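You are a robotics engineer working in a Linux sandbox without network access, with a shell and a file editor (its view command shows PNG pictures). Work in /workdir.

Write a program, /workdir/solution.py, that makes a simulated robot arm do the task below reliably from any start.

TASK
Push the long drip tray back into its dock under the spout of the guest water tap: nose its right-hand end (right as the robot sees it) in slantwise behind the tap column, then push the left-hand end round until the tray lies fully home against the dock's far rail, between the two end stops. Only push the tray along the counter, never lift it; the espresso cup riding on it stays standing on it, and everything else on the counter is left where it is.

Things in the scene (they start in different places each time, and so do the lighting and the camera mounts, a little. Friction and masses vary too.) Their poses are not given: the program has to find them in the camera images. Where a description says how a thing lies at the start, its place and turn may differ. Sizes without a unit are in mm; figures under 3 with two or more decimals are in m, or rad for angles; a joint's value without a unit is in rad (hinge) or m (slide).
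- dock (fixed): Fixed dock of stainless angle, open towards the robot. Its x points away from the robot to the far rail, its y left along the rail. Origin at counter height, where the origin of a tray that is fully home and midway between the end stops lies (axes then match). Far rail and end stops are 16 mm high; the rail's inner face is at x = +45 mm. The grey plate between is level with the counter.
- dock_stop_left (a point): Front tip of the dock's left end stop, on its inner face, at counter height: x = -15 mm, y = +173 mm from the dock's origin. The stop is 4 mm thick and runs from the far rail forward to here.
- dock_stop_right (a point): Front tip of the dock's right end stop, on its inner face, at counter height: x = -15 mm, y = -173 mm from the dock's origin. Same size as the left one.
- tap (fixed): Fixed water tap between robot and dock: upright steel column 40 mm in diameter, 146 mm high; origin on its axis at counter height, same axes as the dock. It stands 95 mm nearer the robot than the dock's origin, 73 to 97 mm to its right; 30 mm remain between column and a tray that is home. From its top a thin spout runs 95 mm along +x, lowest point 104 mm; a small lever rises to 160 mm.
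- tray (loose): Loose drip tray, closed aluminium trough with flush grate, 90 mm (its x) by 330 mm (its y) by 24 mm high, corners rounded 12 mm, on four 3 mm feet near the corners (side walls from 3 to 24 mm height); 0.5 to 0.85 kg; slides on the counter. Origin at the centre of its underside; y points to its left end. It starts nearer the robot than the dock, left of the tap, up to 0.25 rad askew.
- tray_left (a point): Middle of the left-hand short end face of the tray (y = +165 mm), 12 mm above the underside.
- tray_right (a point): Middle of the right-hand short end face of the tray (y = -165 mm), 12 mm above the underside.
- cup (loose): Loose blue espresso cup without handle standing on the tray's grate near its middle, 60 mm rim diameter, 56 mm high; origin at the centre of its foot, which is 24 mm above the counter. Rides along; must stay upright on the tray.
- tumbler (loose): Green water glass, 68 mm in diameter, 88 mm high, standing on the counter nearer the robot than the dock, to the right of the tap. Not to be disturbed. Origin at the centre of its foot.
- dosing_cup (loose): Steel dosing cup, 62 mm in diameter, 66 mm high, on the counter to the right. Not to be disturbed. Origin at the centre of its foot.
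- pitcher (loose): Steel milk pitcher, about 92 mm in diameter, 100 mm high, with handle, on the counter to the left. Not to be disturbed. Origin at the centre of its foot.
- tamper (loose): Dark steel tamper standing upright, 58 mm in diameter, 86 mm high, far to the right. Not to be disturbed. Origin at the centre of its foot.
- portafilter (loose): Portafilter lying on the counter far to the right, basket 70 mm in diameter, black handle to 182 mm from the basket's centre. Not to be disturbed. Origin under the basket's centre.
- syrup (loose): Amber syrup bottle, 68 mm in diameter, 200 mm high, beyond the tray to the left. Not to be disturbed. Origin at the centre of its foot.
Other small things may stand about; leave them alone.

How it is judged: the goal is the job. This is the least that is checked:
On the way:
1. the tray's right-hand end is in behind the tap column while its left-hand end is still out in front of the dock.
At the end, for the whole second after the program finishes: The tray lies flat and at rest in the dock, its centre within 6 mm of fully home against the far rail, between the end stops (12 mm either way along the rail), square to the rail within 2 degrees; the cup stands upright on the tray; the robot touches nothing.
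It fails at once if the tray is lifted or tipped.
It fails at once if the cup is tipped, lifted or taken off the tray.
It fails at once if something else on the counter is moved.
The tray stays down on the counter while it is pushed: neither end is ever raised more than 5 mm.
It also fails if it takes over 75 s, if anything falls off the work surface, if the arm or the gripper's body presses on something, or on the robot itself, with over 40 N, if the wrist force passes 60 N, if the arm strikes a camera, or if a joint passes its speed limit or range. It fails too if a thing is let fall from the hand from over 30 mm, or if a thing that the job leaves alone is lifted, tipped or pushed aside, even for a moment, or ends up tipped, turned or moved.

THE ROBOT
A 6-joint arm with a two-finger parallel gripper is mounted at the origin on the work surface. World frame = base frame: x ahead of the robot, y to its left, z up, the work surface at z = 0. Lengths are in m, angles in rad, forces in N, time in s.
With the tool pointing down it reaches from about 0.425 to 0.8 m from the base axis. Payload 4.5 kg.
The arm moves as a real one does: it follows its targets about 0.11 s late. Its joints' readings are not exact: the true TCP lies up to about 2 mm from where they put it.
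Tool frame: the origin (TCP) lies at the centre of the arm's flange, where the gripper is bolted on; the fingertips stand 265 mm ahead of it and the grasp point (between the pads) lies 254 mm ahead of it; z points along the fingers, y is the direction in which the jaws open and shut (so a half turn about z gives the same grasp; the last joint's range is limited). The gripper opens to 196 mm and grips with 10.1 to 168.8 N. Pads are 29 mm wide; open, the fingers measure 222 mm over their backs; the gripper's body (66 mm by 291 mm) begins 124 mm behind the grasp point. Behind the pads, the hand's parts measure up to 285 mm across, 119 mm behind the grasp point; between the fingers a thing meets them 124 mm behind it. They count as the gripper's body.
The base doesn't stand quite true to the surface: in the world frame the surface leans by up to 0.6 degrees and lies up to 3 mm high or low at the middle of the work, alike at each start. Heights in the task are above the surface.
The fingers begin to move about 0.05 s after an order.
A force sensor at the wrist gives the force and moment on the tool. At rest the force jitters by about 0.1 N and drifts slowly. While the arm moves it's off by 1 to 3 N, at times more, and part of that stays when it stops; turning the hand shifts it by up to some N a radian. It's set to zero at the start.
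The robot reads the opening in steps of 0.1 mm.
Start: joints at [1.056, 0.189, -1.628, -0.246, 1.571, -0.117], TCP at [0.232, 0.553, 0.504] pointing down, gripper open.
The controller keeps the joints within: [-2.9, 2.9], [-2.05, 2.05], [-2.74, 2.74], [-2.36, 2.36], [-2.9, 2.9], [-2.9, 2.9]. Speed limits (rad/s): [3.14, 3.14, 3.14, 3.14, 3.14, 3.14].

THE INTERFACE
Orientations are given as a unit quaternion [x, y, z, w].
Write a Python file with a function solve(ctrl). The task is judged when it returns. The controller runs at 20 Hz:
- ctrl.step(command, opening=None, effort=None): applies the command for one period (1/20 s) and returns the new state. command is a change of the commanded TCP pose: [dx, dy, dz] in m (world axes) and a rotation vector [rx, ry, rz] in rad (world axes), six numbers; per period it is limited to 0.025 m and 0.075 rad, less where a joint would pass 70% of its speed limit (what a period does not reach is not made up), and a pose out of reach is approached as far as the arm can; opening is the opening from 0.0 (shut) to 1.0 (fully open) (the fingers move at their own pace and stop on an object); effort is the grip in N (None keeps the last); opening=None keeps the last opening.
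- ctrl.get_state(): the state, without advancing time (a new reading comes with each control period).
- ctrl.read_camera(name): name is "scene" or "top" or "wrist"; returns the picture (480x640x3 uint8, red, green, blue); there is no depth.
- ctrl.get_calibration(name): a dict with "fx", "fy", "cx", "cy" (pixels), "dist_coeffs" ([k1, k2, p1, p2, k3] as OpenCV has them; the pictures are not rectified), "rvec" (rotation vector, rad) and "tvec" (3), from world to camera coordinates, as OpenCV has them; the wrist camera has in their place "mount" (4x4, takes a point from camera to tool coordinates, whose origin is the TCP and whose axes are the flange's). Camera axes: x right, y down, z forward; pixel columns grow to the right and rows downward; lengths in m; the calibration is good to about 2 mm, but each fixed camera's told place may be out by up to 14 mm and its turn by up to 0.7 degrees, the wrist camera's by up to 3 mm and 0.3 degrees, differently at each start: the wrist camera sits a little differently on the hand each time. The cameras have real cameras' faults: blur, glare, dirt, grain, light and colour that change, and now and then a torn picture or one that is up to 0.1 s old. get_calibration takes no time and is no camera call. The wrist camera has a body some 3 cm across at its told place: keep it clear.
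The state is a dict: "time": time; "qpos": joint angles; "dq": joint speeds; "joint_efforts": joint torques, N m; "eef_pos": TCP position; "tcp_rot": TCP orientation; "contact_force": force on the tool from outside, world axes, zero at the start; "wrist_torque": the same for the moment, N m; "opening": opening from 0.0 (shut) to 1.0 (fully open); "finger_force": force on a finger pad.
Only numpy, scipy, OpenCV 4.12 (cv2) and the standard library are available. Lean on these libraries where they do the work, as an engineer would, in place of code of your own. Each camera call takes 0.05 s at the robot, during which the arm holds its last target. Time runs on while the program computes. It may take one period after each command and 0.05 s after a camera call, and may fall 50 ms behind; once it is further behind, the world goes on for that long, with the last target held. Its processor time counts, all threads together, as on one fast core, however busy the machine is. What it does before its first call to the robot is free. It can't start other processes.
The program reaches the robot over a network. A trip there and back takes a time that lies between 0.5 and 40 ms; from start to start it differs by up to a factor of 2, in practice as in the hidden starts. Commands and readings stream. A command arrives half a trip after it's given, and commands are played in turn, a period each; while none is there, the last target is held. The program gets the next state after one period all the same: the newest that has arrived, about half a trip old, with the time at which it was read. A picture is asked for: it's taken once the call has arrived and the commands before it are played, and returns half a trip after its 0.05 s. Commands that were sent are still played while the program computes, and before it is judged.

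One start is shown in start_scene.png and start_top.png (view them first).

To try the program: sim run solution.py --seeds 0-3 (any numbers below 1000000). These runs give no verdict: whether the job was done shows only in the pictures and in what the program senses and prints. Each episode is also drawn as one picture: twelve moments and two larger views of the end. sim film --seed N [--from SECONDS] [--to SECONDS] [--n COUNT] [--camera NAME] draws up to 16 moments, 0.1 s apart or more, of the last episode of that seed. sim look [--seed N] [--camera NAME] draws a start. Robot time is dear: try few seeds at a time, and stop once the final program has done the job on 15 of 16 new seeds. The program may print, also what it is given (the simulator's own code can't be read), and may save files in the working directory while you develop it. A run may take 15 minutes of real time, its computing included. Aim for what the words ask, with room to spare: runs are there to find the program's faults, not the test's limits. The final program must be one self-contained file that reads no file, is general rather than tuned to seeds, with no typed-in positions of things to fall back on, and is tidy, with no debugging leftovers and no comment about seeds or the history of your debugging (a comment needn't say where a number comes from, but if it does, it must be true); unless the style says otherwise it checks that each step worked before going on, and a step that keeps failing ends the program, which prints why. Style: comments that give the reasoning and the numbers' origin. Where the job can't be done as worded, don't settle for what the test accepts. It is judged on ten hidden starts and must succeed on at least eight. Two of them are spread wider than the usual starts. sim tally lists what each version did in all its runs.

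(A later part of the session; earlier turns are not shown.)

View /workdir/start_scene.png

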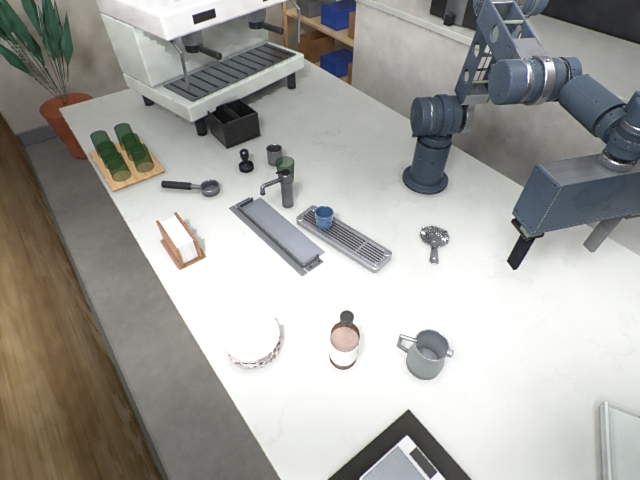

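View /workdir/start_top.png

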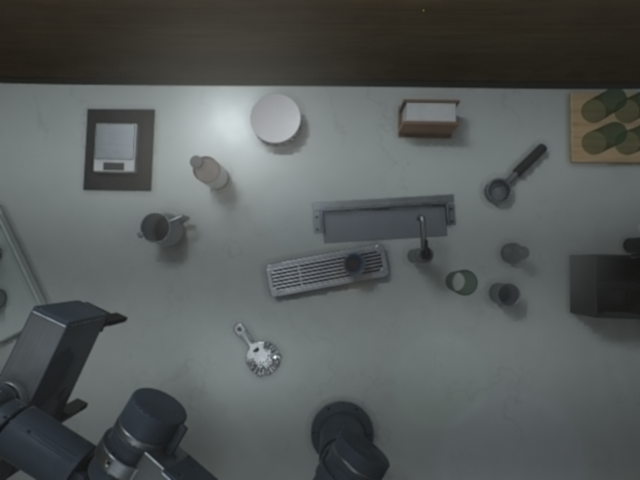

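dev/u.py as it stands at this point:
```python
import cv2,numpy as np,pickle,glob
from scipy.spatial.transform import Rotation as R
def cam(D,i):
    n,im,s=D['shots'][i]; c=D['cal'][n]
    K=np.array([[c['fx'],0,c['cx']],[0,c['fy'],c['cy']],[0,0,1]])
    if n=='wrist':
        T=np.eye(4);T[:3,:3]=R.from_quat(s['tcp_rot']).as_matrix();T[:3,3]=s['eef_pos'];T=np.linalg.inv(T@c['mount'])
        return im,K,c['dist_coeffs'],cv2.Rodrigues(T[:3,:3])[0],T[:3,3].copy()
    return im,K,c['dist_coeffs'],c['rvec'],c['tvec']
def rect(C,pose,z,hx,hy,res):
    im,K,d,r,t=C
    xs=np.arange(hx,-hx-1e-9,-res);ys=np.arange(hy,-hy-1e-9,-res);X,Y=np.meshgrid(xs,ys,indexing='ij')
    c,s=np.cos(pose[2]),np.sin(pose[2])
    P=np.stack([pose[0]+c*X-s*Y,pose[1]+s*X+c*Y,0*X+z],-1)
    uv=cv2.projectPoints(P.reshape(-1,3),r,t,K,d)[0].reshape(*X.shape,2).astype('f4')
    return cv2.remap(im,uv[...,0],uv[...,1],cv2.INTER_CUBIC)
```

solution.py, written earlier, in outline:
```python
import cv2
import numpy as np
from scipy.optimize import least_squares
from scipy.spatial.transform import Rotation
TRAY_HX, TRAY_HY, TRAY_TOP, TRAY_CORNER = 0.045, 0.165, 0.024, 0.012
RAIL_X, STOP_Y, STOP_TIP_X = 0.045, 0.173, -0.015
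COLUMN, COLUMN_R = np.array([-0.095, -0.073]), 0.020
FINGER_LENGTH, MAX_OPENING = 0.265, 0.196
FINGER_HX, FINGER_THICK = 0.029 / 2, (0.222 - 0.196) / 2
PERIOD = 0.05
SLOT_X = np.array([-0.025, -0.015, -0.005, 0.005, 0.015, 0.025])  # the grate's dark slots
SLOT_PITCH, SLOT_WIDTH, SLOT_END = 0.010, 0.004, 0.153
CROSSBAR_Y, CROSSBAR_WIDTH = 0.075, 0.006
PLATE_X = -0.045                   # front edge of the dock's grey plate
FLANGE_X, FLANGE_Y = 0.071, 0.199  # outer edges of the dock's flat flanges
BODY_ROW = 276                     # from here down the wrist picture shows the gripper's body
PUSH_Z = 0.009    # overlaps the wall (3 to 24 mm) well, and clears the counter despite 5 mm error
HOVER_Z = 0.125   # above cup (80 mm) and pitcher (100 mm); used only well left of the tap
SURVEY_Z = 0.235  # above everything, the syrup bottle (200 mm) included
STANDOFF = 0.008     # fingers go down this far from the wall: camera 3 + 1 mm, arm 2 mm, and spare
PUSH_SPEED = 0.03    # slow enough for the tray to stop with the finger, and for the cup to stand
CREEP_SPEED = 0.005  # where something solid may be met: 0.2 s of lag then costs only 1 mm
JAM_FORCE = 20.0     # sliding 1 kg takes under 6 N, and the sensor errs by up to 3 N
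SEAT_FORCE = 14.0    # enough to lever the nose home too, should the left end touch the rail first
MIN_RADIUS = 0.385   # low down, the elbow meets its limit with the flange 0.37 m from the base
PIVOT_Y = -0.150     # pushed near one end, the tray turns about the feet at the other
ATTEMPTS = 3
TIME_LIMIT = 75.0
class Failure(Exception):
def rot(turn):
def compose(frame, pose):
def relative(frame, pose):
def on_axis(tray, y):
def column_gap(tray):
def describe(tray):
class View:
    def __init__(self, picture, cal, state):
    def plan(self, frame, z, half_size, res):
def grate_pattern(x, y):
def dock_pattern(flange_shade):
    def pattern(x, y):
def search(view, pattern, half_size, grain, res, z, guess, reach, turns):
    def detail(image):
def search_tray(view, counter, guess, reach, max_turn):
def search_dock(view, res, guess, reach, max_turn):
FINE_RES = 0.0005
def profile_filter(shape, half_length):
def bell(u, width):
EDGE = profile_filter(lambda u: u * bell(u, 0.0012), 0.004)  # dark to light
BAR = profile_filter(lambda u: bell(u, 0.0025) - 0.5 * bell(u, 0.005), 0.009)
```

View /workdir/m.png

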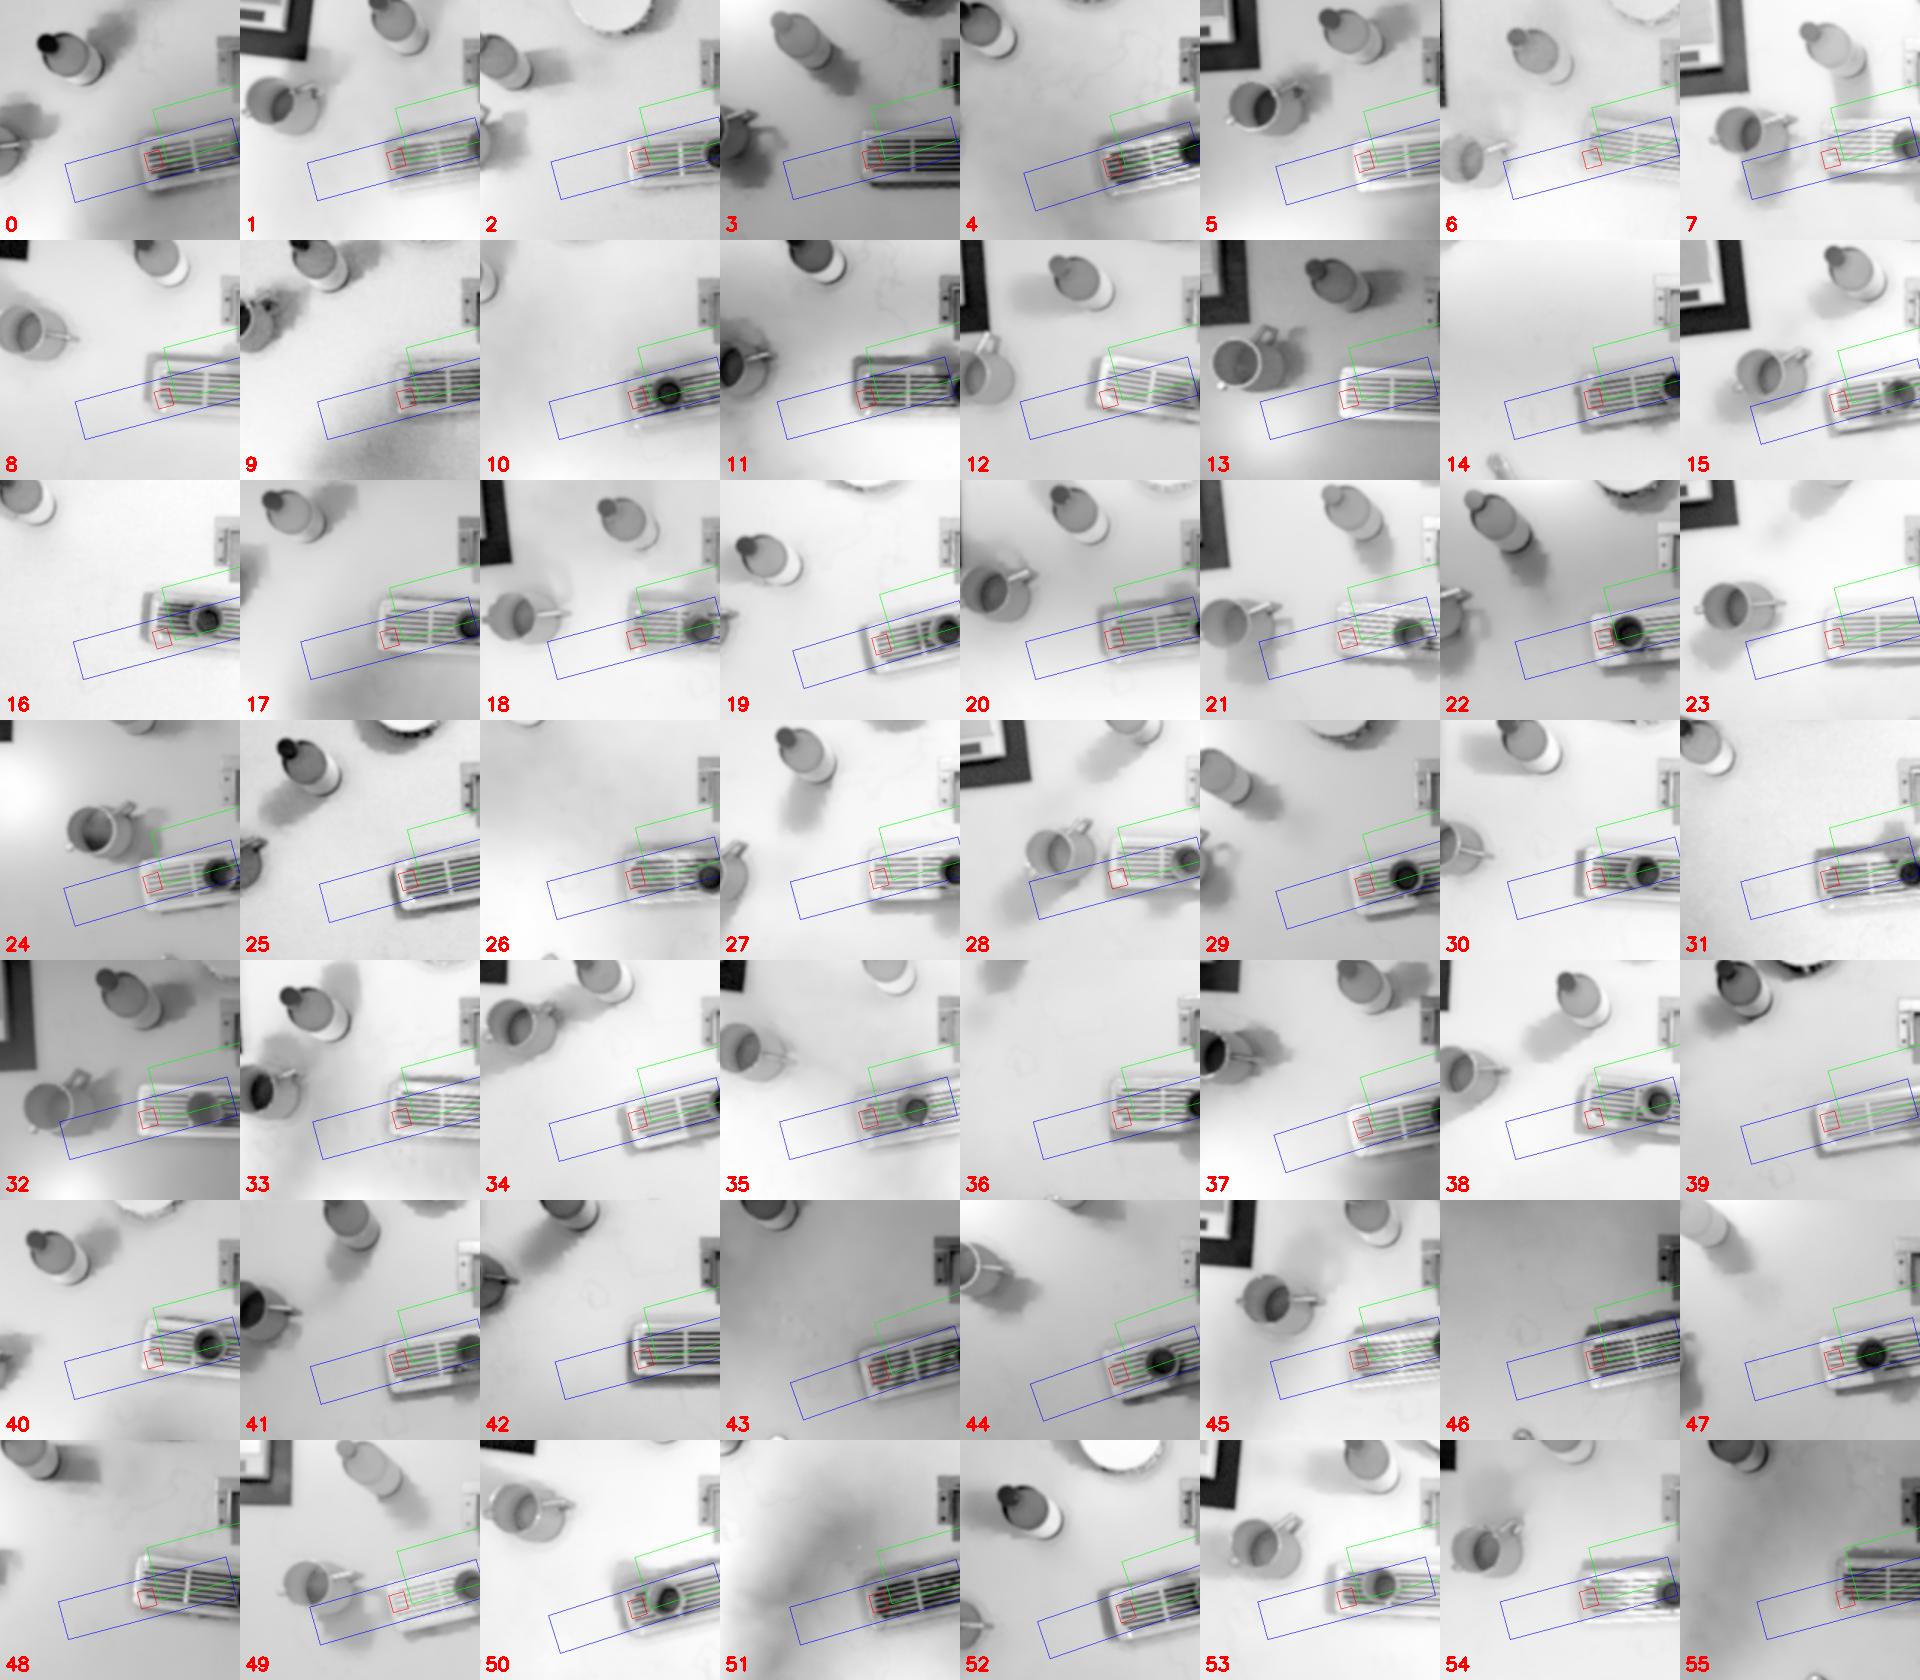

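```bash
cd /workdir; sim run dev/rec.py --seeds 0; sim run dev/rec.py --seeds 12
```

```text
seed 0: ran (73.18 s, 0.47 s of it while the program computed)
  peaks (forces smoothed over 0.04 s; joint_speed as a share of its limit): {'wrist_N': 27.66, 'joint_speed': 0.34}
  printed:
      dock [ 0.6119 -0.0743 -0.14  ] [ 0.6017 -0.0686 -0.126 ] 0.004621597479871786 3
      t=5.5 look True exp [-0.1132  0.1621  0.166 ] got [-0.1245  0.1628  0.1805] hand [-0.0166 -0.0736 -0.195 ] col 0.0522
    tray starts at x -124.5 mm, y 162.8 mm, 10.3 deg
      t=13.0 push True F med/max 6.9 15.4 q3 -2.481
      t=15.0 look True exp [-0.0611  0.1328  0.2641] got [-0.0657  0.1341  0.267 ] hand [-0.0636  0.0276 -0.0029] col 0.0314
    after aim: tray at x -65.7 mm, y 134.1 mm, 15.3 deg
      t=22.2 push True F med/max 4.7 6.6 q3 -2.218
      t=22.5 look True exp [-0.0468  0.0557  0.2402] got [-0.0407  0.0577  0.2818] hand [-0.0356  0.1791 -0.0416] col 0.0235
      t=24.3 push True F med/max 5.3 5.8 q3 -2.232
      t=24.7 look True exp [-0.0341  0.008   0.2317] got [-0.0339  0.008   0.2328] hand [-0.0356  0.1791 -0.0427] col 0.0131
      t=27.1 push True F med/max 5.2 5.7 q3 -2.233
      t=27.4 look True exp [-0.0326 -0.0036  0.22  ] got [-0.0323 -0.0034  0.2215] hand [-0.0357  0.179  -0.0442] col 0.0114
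      t=29.4 look True exp [-0.0323 -0.0034  0.2215] got [-0.0328 -0.0031  0.2221] hand [-0.0355  0.1868 -0.0448] col 0.0111
    after slide: tray at x -32.8 mm, y -3.1 mm, 12.7 deg
      t=34.7 push False F med/max 0.6 31.6 q3 -2.358
      t=37.1 look False exp [0.     0.0005 0.    ] got [0.     0.0005 0.    ] hand [-0.1174  0.062   1.0472] col 0.03
      t=40.2 look True exp [0.     0.0005 0.    ] got [-0.0332 -0.0001  0.2232] hand [-0.0171  0.0457 -0.2228] col 0.0115
    after swing: tray at x -33.2 mm, y -0.1 mm, 12.8 deg
      t=47.5 push True F med/max 0.4 2.1 q3 -2.236
      t=47.9 look True exp [-0.0326 -0.0036  0.22  ] got [-0.0324 -0.0036  0.2209] hand [-0.0366  0.1781 -0.0009] col 0.0113
      t=49.9 look True exp [-0.0324 -0.0036  0.2209] got [-0.0328 -0.0033  0.2219] hand [-0.0364  0.1859 -0.0018] col 0.011
    after slide: tray at x -32.8 mm, y -3.3 mm, 12.7 deg
      t=55.1 push False F med/max 0.6 30.9 q3 -2.358
      t=57.5 look False exp [0.     0.0003 0.    ] got [0.     0.0003 0.    ] hand [-0.1174  0.0621  1.0478] col 0.03
      t=60.6 look True exp [0.     0.0003 0.    ] got [-0.0332  0.      0.2233] hand [-0.0171  0.0453 -0.2229] col 0.0114
    after swing: tray at x -33.2 mm, y 0.0 mm, 12.8 deg
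      t=67.9 push True F med/max 0.3 1.9 q3 -2.236
      t=68.3 look True exp [-0.0326 -0.0036  0.22  ] got [-0.0324 -0.0037  0.2209] hand [-0.0365  0.1781 -0.0009] col 0.0113
      t=70.3 look True exp [-0.0324 -0.0037  0.2209] got [-0.0328 -0.0033  0.222 ] hand [-0.0364  0.1859 -0.0018] col 0.011
    after slide: tray at x -32.8 mm, y -3.3 mm, 12.7 deg
    stopped: no time for another stroke; tray at x -32.8 mm, y -3.3 mm, 12.7 deg
seed 0 drawn, picture: /workdir/pics/film_4_0.png
1 run
seed 12: ran (31.22 s, 0.4 s of it while the program computed)
  peaks (forces smoothed over 0.04 s; joint_speed as a share of its limit): {'wrist_N': 46.49, 'joint_speed': 0.25}
  printed:
      dock [ 0.6483  0.0377 -0.08  ] [ 0.6456  0.0336 -0.0855] 0.005 4
      t=6.7 look False exp [-0.1349  0.1795 -0.1545] got [-0.1349  0.1795 -0.1545] hand [ 0.0936 -0.1022  0.1603] col 0.0691
      t=9.2 look True exp [-0.1349  0.1795 -0.1545] got [-0.1374  0.1735 -0.1471] hand [-0.0635  0.037   0.1469] col 0.0639
    tray starts at x -137.4 mm, y 173.5 mm, -8.4 deg
      t=14.2 push False F med/max 0.7 51.6 q3 -2.212
      t=16.2 look True exp [-0.1366  0.1731 -0.1399] got [-0.1366  0.1734 -0.147 ] hand [-0.0679  0.0289  0.0073] col 0.0635
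    after aim: tray at x -136.6 mm, y 173.4 mm, -8.4 deg
      t=20.3 push False F med/max 0.5 46.2 q3 -2.21
      t=22.3 look True exp [-0.1362  0.1728 -0.1432] got [-0.1365  0.1734 -0.1467] hand [-0.0675  0.0289  0.0036] col 0.0635
    after aim: tray at x -136.5 mm, y 173.4 mm, -8.4 deg
      t=26.3 push False F med/max 0.9 42.7 q3 -2.209
      t=28.3 look True exp [-0.1361  0.1731 -0.1422] got [-0.1363  0.1733 -0.1459] hand [-0.0677  0.0293  0.0038] col 0.0633
    after aim: tray at x -136.3 mm, y 173.3 mm, -8.4 deg
    stopped: the aim stroke keeps failing; tray at x -136.3 mm, y 173.3 mm, -8.4 deg
seed 12 drawn, picture: /workdir/pics/film_5_12.png
1 run
```

```bash
cd /workdir/dev; cat > f.py <<'E'
import sys
from u import *
np.set_printoptions(precision=1,suppress=True,linewidth=200)
D=pickle.load(open(sorted(glob.glob('../data/r_*'))[int(sys.argv[1])],'rb'))
for l in D['log'][::int(sys.argv[4]) if len(sys.argv)>4 else 1]:
    if float(sys.argv[2])<l['time']<float(sys.argv[3]):
        M=R.from_quat(l['tcp_rot']).as_matrix()
        print(round(l['time'],2),1e3*(l['eef_pos']+.265*M[:,2]),l['contact_force'],np.round(l['wrist_torque']*10,1),round(l['opening']*196,1),round(l['finger_force'],1))
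E
python3 f.py 1 13.3 14.9; echo; python3 f.py 0 9.8 13.2 3; echo; python3 f.py 0 34 35.2; echo;  python3 f.py 0 19.5 22.5 4
python3 -c "
from u import *
F=sorted(glob.glob('../data/r_*'));D=pickle.load(open(F[0],'rb'));E=pickle.load(open(F[1],'rb'))
im=[D['shots'][i][1][:300] for i in (4,5,7,9)]+[E['shots'][i][1][:300] for i in (1,2,3,4,8)]
cv2.imwrite('../m.png',np.vstack([np.hstack(im[i*3:i*3+3]) for i in range(3)])[:,:,::-1])"
```

View /workdir/m.png

View /workdir/pics/film_4_0.png

```text
13.32 [464.6 263.   18.1] [-0.1  0.9 -0.4] [-0.2 -0.2  0.3] 196.1 0.0
13.37 [464.6 263.   16.6] [-0.   0.6 -0.1] [-0.1 -0.2  0.2] 196.1 0.0
13.42 [464.6 262.9  15.3] [-0.2  0.6 -0.5] [-0.1 -0.2  0.1] 196.1 0.0
13.47 [464.5 262.9  14.4] [-0.5  0.5 -0.5] [-0.2 -0.3  0.3] 196.1 0.0
13.52 [464.5 262.9  13.9] [-0.6  0.2 -0.2] [-0.1 -0.2  0.3] 196.1 0.0
13.57 [464.5 262.9  13.8] [-0.5  0.3  0.1] [-0.1 -0.3  0.3] 196.1 0.0
13.62 [464.6 262.9  13.8] [-0.3  0.4  0.2] [-0.  -0.3  0.2] 196.1 0.0
13.67 [464.6 263.   13.8] [-0.5  0.3  0.4] [-0.  -0.3  0.2] 196.1 0.0
13.72 [464.6 262.9  13.7] [-0.9  0.4  0.5] [ 0.3 -0.2  0.2] 196.1 0.0
13.77 [465.  262.7  13.6] [-1.3  0.3 -0.1] [-0.1  0.6  0.2] 196.1 0.0
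13.82 [466.1 262.5  13.6] [-0.6  0.6  0.6] [-0.   0.   0.3] 196.1 0.0
13.87 [467.4 262.2  13.7] [-0.5  0.4  0.8] [-0.  -0.   0.2] 196.1 0.0
13.92 [468.8 261.9  13.7] [-0.4  0.5  0.8] [ 0.1 -0.2  0.1] 196.1 0.0
13.97 [470.3 261.5  13.7] [0.2 0.3 0.1] [ 0.2 -0.5  0.1] 196.1 0.0
14.02 [471.6 261.1  13.8] [0.4 0.5 0.2] [ 0.1 -0.5  0.1] 196.1 0.0
14.07 [472.6 260.6  13.8] [0.4 0.5 0.1] [-0.  -0.5  0.2] 196.1 0.0
14.12 [473.1 260.3  13.7] [-12.3   4.9  13. ] [ -1.1  35.3 -13.3] 195.9 6.5
14.17 [473.1 260.3  13.7] [-24.6   6.9  27.6] [-11.4  71.  -26.5] 195.9 12.7
14.22 [473.  260.3  13.6] [-32.4   7.3  39.9] [-22.2  95.4 -35.4] 196.1 16.8
14.27 [472.8 260.4  13.5] [-15.3   3.6  15.8] [ -8.4  43.9 -16.6] 196.1 7.8
14.32 [472.7 260.4  13.4] [-6.7  2.3  6.5] [-1.6 17.2 -6.3] 196.1 3.1
14.37 [472.6 260.3  13.4] [0.1 0.5 0.8] [ 0.5 -0.6  0.1] 196.1 0.0
14.42 [471.9 260.1  13.1] [ 0.1 -0.1 -0. ] [-0.4 -1.   0.2] 196.1 0.0
14.47 [470.5 260.2  12.7] [-0.   0.5  0.4] [-0.  -0.2  0.3] 196.1 0.0
14.52 [469.2 260.5  12.7] [-0.5  0.3  0.2] [-0.1 -0.3  0.2] 196.1 0.0
14.57 [467.9 260.8  12.7] [-0.1  0.4 -0.2] [-0.1 -0.   0.2] 196.1 0.0
14.62 [466.7 261.2  12.8] [-0.5  0.6  0.3] [-0.1  0.2  0.1] 196.1 0.0
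14.67 [465.9 261.4  13. ] [-0.4  0.8 -0.4] [-0.1  0.4  0.1] 196.1 0.0
14.72 [465.4 261.6  13.1] [-0.4  0.7 -0.1] [-0.   0.2  0.1] 196.1 0.0
14.77 [465.3 261.7  13.2] [-0.2  0.4 -0.1] [-0.1  0.1  0. ] 196.1 0.0
14.82 [465.2 261.8  13.3] [0.1 0.4 0.1] [0.  0.  0.1] 196.1 0.0
14.87 [465.2 261.8  13.3] [-0.2  0.5  0.1] [-0.1 -0.1  0. ] 196.1 0.0

9.89 [429.5 134.9  17.7] [ 0.1 -0.9  0. ] [-0.2 -0.3 -0. ] 196.1 0.0
10.04 [429.3 134.9  14.1] [ 0.3 -0.4 -0.6] [-0.2 -0.2 -0.1] 196.1 0.0
10.19 [429.4 134.9  13.4] [ 0.8 -0.2  0.1] [-0.1 -0.3 -0. ] 196.1 0.0
10.34 [429.8 134.9  13.3] [-0.  -0.8 -0.2] [-0.2  0.5 -0.1] 196.1 0.0
10.49 [433.8 135.2  13.4] [ 0.6 -0.7 -0.3] [-0.1 -0.2 -0.1] 196.1 0.0
10.64 [438.1 134.5  13.5] [ 1.  -1.2 -0.1] [-0.  -0.4  0. ] 196.1 0.0
10.79 [440.9 132.5  13.1] [-10.8   4.1   9.3] [  4.2  27.6 -10.2] 195.9 5.1
10.94 [444.1 130.1  13. ] [-9.2  4.2  7.5] [ 7.6 26.2 -4.1] 195.9 4.8
11.09 [447.5 127.7  12.9] [-6.6  3.7  4.1] [ 8.6 19.1 -1.3] 195.9 3.4
11.24 [450.9 125.2  12.9] [-6.5  4.2  3.6] [ 8.7 18.4 -1. ] 196.1 3.3
11.39 [454.4 122.6  12.9] [-6.2  3.9  3.5] [ 8.6 17.7 -1. ] 196.1 3.1
11.54 [457.8 120.   12.9] [-5.7  3.6  2.7] [ 8.4 17.1 -0.9] 196.1 3.0
11.69 [461.3 117.3  12.8] [-5.8  3.2  3.2] [ 8.2 16.5 -0.9] 196.1 2.9
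11.84 [464.7 114.7  12.8] [-5.5  3.   2.3] [ 7.8 16.  -0.8] 196.1 2.8
11.99 [468.1 112.1  12.8] [-5.   3.3  1.9] [ 7.6 15.4 -0.8] 196.1 2.7
12.14 [471.6 109.5  12.7] [-4.7  3.1  1.4] [ 7.3 14.9 -0.8] 196.1 2.6
12.29 [475.  106.9  12.7] [-5.1  3.4  1.2] [ 7.  14.4 -0.8] 196.1 2.5
12.44 [478.4 104.3  12.7] [-5.   3.4  1.1] [ 6.6 13.7 -0.8] 196.1 2.4
12.59 [481.9 101.7  12.7] [-4.5  3.3  0.5] [ 6.1 13.2 -0.6] 196.1 2.3
12.74 [485.3  99.2  12.6] [-4.3  2.7  0.7] [ 6.  12.8 -0.6] 195.9 2.2
12.89 [488.8  96.6  12.6] [-4.2  2.3 -0.1] [ 5.6 12.1 -0.7] 195.9 2.1
13.04 [492.1  94.1  12.6] [-2.9  1.8 -0.8] [ 5.1 10.4 -0.4] 195.9 1.8
13.19 [493.3  92.7  12.7] [-0.1  1.3 -0.6] [ 3.2  2.2 -0.9] 195.9 0.4

34.05 [488.8   5.1  13.3] [-0.5  0.   0.1] [ 0.2  0.6 -0. ] 0.5 0.0
34.1 [489.3   5.   13.2] [-0.5  0.1  0.2] [0.2 0.6 0.1] 0.5 0.0
34.15 [490.4   4.9  13.3] [ 0.2 -0.1  0.3] [-0.   0.2 -0. ] 0.5 0.0
34.2 [491.7   4.9  13.3] [ 0.1 -0.2 -0.4] [ 0.   0.1 -0. ] 0.5 0.0
34.25 [493.2   5.   13.4] [-0.2 -0.4  0.1] [-0. -0.  0.] 0.5 0.0
34.3 [494.7   5.2  13.4] [ 0.1  0.  -0.3] [ 0.  -0.2 -0. ] 0.5 0.0
34.35 [496.1   5.4  13.4] [ 0.9 -0.2 -0.1] [-0.1 -0.4 -0. ] 0.5 0.0
34.4 [497.3   5.8  13.4] [ 0.4 -0.2 -0.3] [-0.  -0.4 -0.1] 0.5 0.0
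34.45 [498.4   6.1  13.4] [-0.1 -0.2 -0.1] [ 0. -0. -0.] 0.5 0.0
34.5 [499.4   6.6  13.4] [0.2 0.1 0.4] [ 0.1 -0.  -0. ] 0.5 0.0
34.55 [500.3   7.   13.4] [-0.4  0.2  0.5] [0.1 0.1 0. ] 0.5 0.0
34.6 [501.1   7.2  13.3] [-5.3 -1.2  3. ] [-3.  15.3 -0.1] 0.5 3.0
34.65 [501.4   7.3  12.9] [-14.9  -1.2  13.2] [-3.3 40.1  0.1] 0.5 7.8
34.7 [501.6   7.4  12.7] [-22.5  -0.4  22.4] [-2.  61.   0.2] 0.5 12.0
34.75 [501.5   7.3  12.6] [-15.2  -0.4  17.5] [-1.5 40.4  0.1] 0.5 8.0
34.8 [501.2   7.2  12.6] [-7.1  0.1  8.8] [-0.4 18.4  0. ] 0.5 3.7
34.85 [500.6   7.3  12.3] [0.4 0.1 0. ] [-0.5 -0.2 -0. ] 0.5 0.1
34.9 [499.7   7.6  12.1] [-0.   0.4 -0.2] [ 0.2 -0.5 -0. ] 0.5 0.0
34.95 [498.5   7.8  12. ] [ 0.5 -0.1 -0.3] [ 0.2 -0.4 -0.1] 0.5 0.0
35.0 [497.2   8.   12.1] [ 0.2 -0.  -0.6] [ 0.2 -0.2 -0. ] 0.5 0.0
35.05 [495.9   8.1  12.2] [ 0.1  0.1 -0.4] [ 0.2  0.  -0. ] 0.5 0.0
35.1 [494.7   8.2  12.3] [ 0.4 -0.  -0. ] [ 0.2  0.2 -0. ] 0.5 0.0
35.15 [493.9   8.3  12.4] [ 0.  -0.2 -0.4] [ 0.1  0.3 -0.1] 0.5 0.0

19.64 [492.  241.9  13. ] [ 0.4  4.7 -1.6] [12.3  0.8  0.3] 0.5 2.1
19.84 [492.7 236.4  13. ] [-0.7  2.9 -3.4] [9.7 2.7 0.2] 0.5 1.7
20.04 [494.1 229.9  13.2] [-0.7  3.2 -3. ] [10.1  3.   0.3] 0.5 1.8
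20.24 [495.3 223.8  13.3] [-0.5  2.3 -3.3] [8.3 2.5 0.3] 0.5 1.5
20.44 [496.4 217.9  13.4] [ 0.   2.7 -3. ] [8.3 2.5 0.2] 0.5 1.5
20.64 [497.4 212.   13.4] [ 0.2  2.  -3.8] [8.3 2.2 0.3] 0.5 1.5
20.84 [498.4 206.2  13.4] [-0.3  2.2 -3. ] [8.4 2.7 0.3] 0.5 1.5
21.04 [499.4 200.3  13.4] [-0.6  2.4 -3.3] [8.5 2.6 0.2] 0.5 1.5
21.24 [500.4 194.4  13.4] [ 0.1  2.5 -3. ] [8.5 2.5 0.3] 0.5 1.5
21.44 [501.5 188.6  13.4] [-0.4  2.9 -3.2] [8.5 2.5 0.3] 0.5 1.5
21.64 [502.5 182.7  13.4] [-0.1  3.1 -3.8] [8.6 2.5 0.2] 0.5 1.5
21.84 [503.4 177.   13.4] [-0.2  4.1 -3.1] [12.2  4.   0.4] 0.5 2.2
22.04 [504.5 171.   13.4] [-0.5  2.9 -3.3] [9.2 2.9 0.2] 0.5 1.6
22.24 [505.4 165.8  13.4] [-0.5  2.3 -3.5] [8.1 2.7 0.3] 0.5 1.5
22.44 [505.5 165.1  13.4] [-0.2  3.  -3.6] [9.2 2.8 0.3] 0.5 1.6
```

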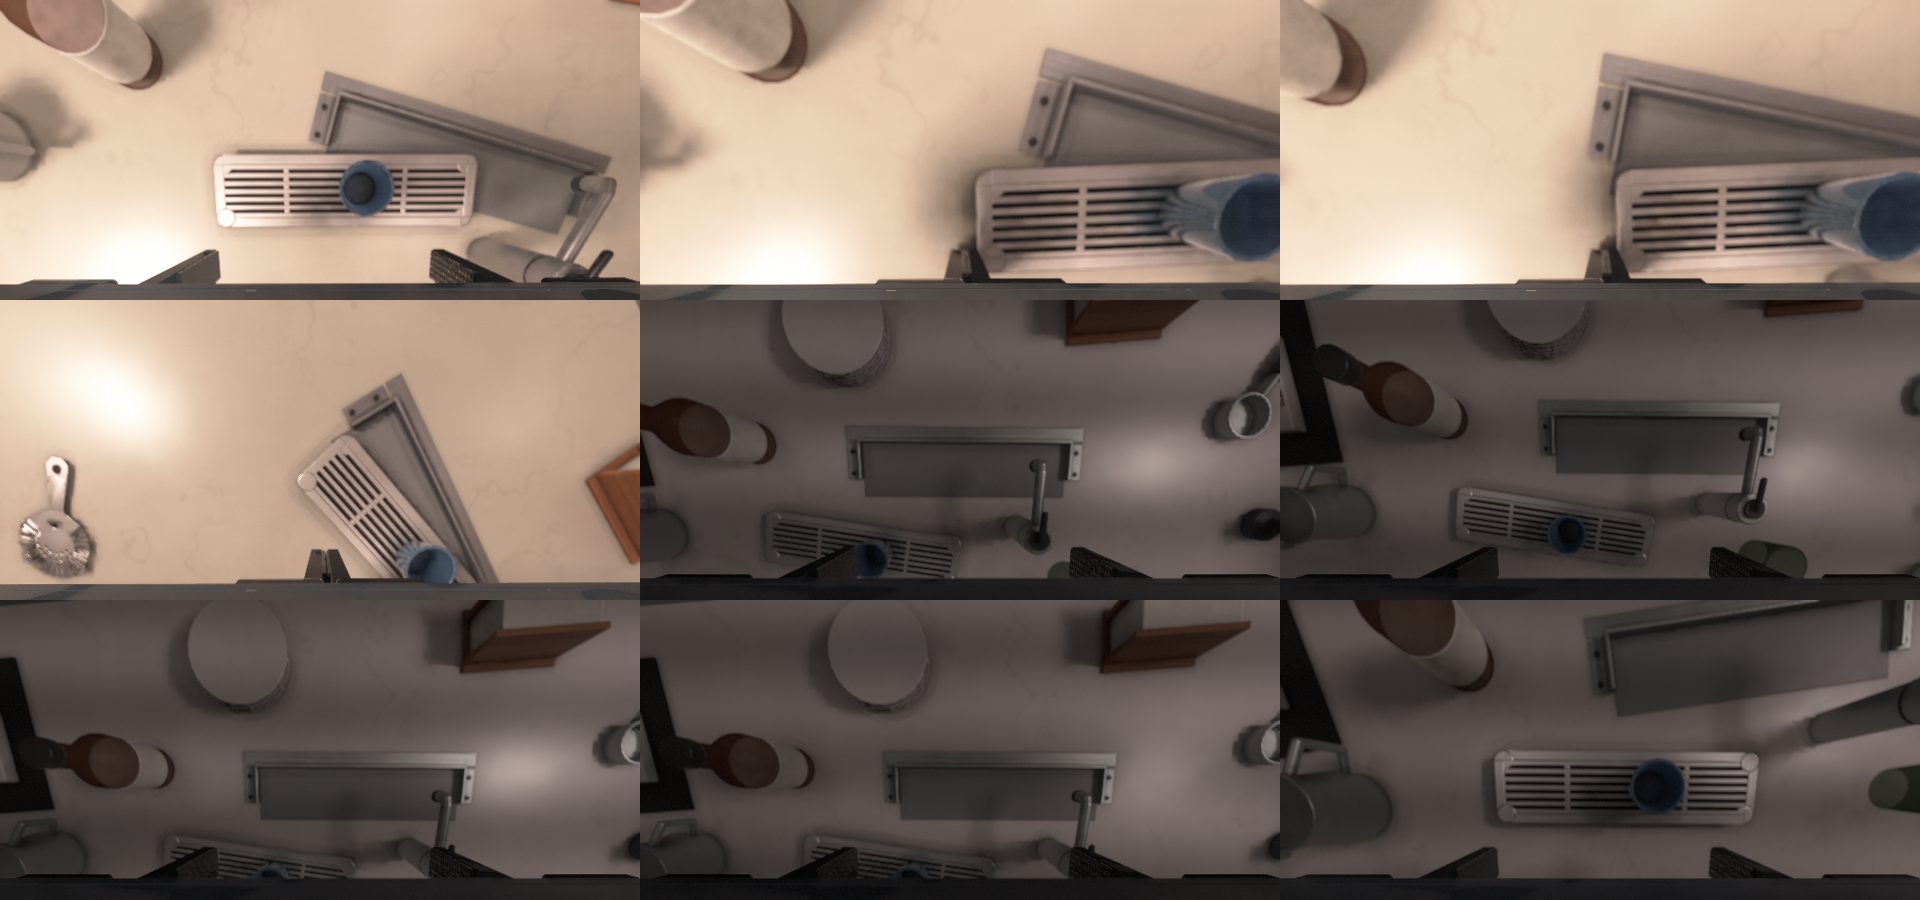

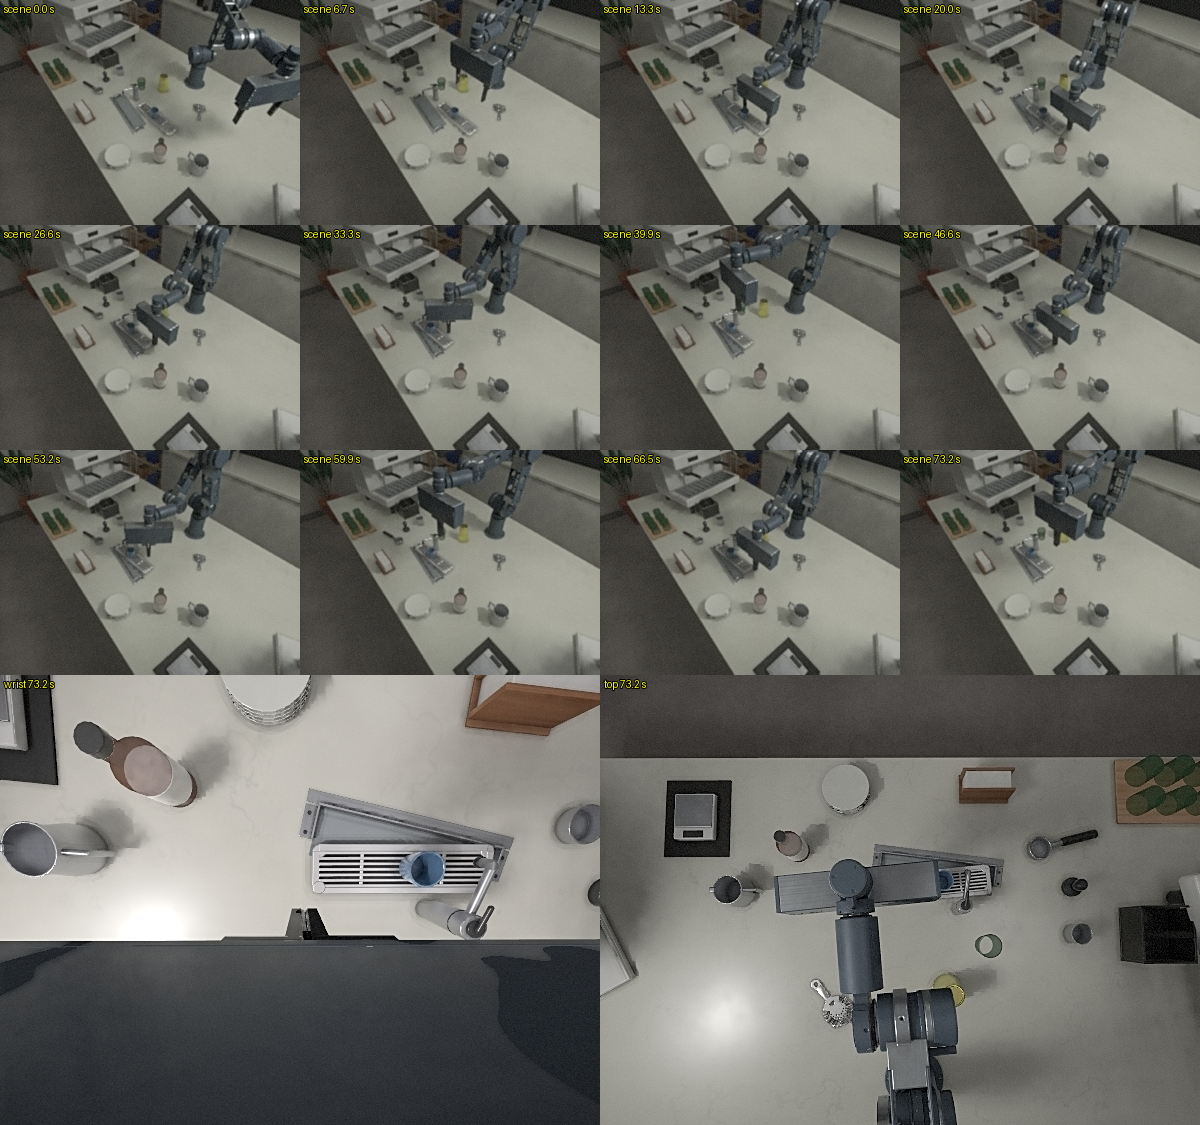

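```bash
cd /workdir/dev; cat > t3.py <<'E'
import sys; sys.path.insert(0,'..')
from u import *
from solution import *
np.set_printoptions(precision=4,suppress=True,linewidth=200)
for k in sys.argv[1:]:
  D=pickle.load(open(sorted(glob.glob('../data/r_*'))[int(k)],'rb'))
  for i,d,t in D['ev']:
    n,im,s=D['shots'][i]; v=View(im,D['cal'][n],s)
    a=refine(v,tray_probes(),compose(d,t),.028,(6,3)); b=refine(v,dock_probes(),d,.004,(6,3))
    A,bb=read_probes(v,dock_probes(),d,.004,.003)
    print(i,round(s['time'],1),'eye',relative(d,np.r_[v.eye[:2],0])[:2].round(2),v.eye[2].round(2),'tray',a and (relative(d,a[0]),round(float(a[1])-.024,4)),'dock',b and (relative(d,b[0]),round(float(b[1]),4)),A[:,:2].sum(0),a and b and relative(b[0],a[0]))
E
python3 t3.py 0 1
```

```text
3 5.5 eye [-0.06  0.09] 0.48 tray (array([-0.1245,  0.1628,  0.1805]), 0.0032) dock (array([-0.0001, -0.    , -0.0007]), 0.0033) [27. 14.] [-0.1245  0.1627  0.1812]
4 15.0 eye [-0.07  0.17] 0.38 tray (array([-0.0657,  0.1341,  0.267 ]), 0.0014) dock (array([ 0.0008, -0.0016, -0.0043]), 0.0019) [24.  9.] [-0.0671  0.1355  0.2713]
5 22.5 eye [-0.06  0.24] 0.26 tray (array([-0.0406,  0.0577,  0.2819]), 0.0002) dock (array([-0.001 , -0.0015, -0.0041]), 0.0053) [14.  4.] [-0.0399  0.0591  0.286 ]
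6 24.7 eye [-0.04  0.19] 0.26 tray (array([-0.0339,  0.008 ,  0.2328]), -0.0001) dock (array([ 0.0012, -0.0023, -0.0053]), 0.0013) [15.  4.] [-0.0351  0.0101  0.2381]
7 27.4 eye [-0.04  0.18] 0.26 tray (array([-0.0323, -0.0034,  0.2216]), 0.0002) dock (array([ 0.0011, -0.0023, -0.0046]), 0.0016) [15.  6.] [-0.0333 -0.0012  0.2262]
8 29.4 eye [-0.04  0.19] 0.37 tray (array([-0.0328, -0.0031,  0.2221]), -0.0031) dock (array([ 0.0012, -0.0021, -0.0019]), 0.0005) [19. 11.] [-0.034  -0.0011  0.224 ]
11 37.0 eye [-0.09  0.12] 0.38 tray None dock (array([ 0.0017, -0.0031, -0.0044]), 0.002) [15.  0.] None
12 40.2 eye [0.01 0.05] 0.49 tray (array([-0.0332, -0.0001,  0.2232]), 0.0) dock (array([0.0002, 0.0003, 0.0032]), 0.0057) [19.  9.] [-0.0333 -0.0003  0.2201]
13 47.9 eye [-0.04  0.18] 0.26 tray (array([-0.0324, -0.0036,  0.2209]), -0.0005) dock (array([ 0.0012, -0.0025, -0.0049]), 0.0012) [14.  5.] [-0.0336 -0.0013  0.2258]
14 49.9 eye [-0.04  0.19] 0.37 tray (array([-0.0328, -0.0033,  0.222 ]), -0.0032) dock (array([ 0.0011, -0.0021, -0.0021]), 0.0005) [19. 10.] [-0.0339 -0.0013  0.2241]
17 57.4 eye [-0.09  0.12] 0.38 tray None dock (array([ 0.0005, -0.0036, -0.0044]), 0.0049) [15.  1.] None
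18 60.6 eye [0.01 0.05] 0.49 tray (array([-0.0332,  0.    ,  0.2233]), -0.0004) dock (array([0.0001, 0.0002, 0.0031]), 0.0057) [20.  8.] [-0.0333 -0.0001  0.2202]
19 68.3 eye [-0.04  0.18] 0.26 tray (array([-0.0324, -0.0037,  0.2207]), -0.0006) dock (array([ 0.0013, -0.0024, -0.005 ]), 0.0011) [14.  5.] [-0.0337 -0.0014  0.2258]
20 70.3 eye [-0.04  0.19] 0.37 tray (array([-0.0328, -0.0033,  0.222 ]), -0.0032) dock (array([ 0.0011, -0.0021, -0.0017]), 0.0008) [19. 10.] [-0.0338 -0.0013  0.2237]
6 6.6 eye [0.01 0.07] 0.48 tray None dock (array([-0.0003,  0.0019, -0.0012]), 0.0063) [29. 11.] None
7 9.2 eye [-0.13  0.22] 0.49 tray (array([-0.1375,  0.1735, -0.1472]), 0.0034) dock (array([-0.002 ,  0.0001, -0.0057]), 0.0042) [25. 14.] [-0.1365  0.1726 -0.1414]
8 16.2 eye [-0.13  0.21] 0.38 tray (array([-0.1366,  0.1734, -0.147 ]), 0.0042) dock (array([-0.0013,  0.0002, -0.0053]), 0.0042) [20. 13.] [-0.1361  0.1725 -0.1418]
9 22.3 eye [-0.13  0.21] 0.38 tray (array([-0.1365,  0.1734, -0.1467]), 0.0043) dock (array([-0.0013, -0.    , -0.0055]), 0.004) [20. 13.] [-0.1361  0.1727 -0.1412]
10 28.3 eye [-0.13  0.21] 0.38 tray (array([-0.1363,  0.1733, -0.1459]), 0.0042) dock (array([-0.0013,  0.    , -0.0049]), 0.004) [20. 13.] [-0.1359  0.1726 -0.141 ]
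```

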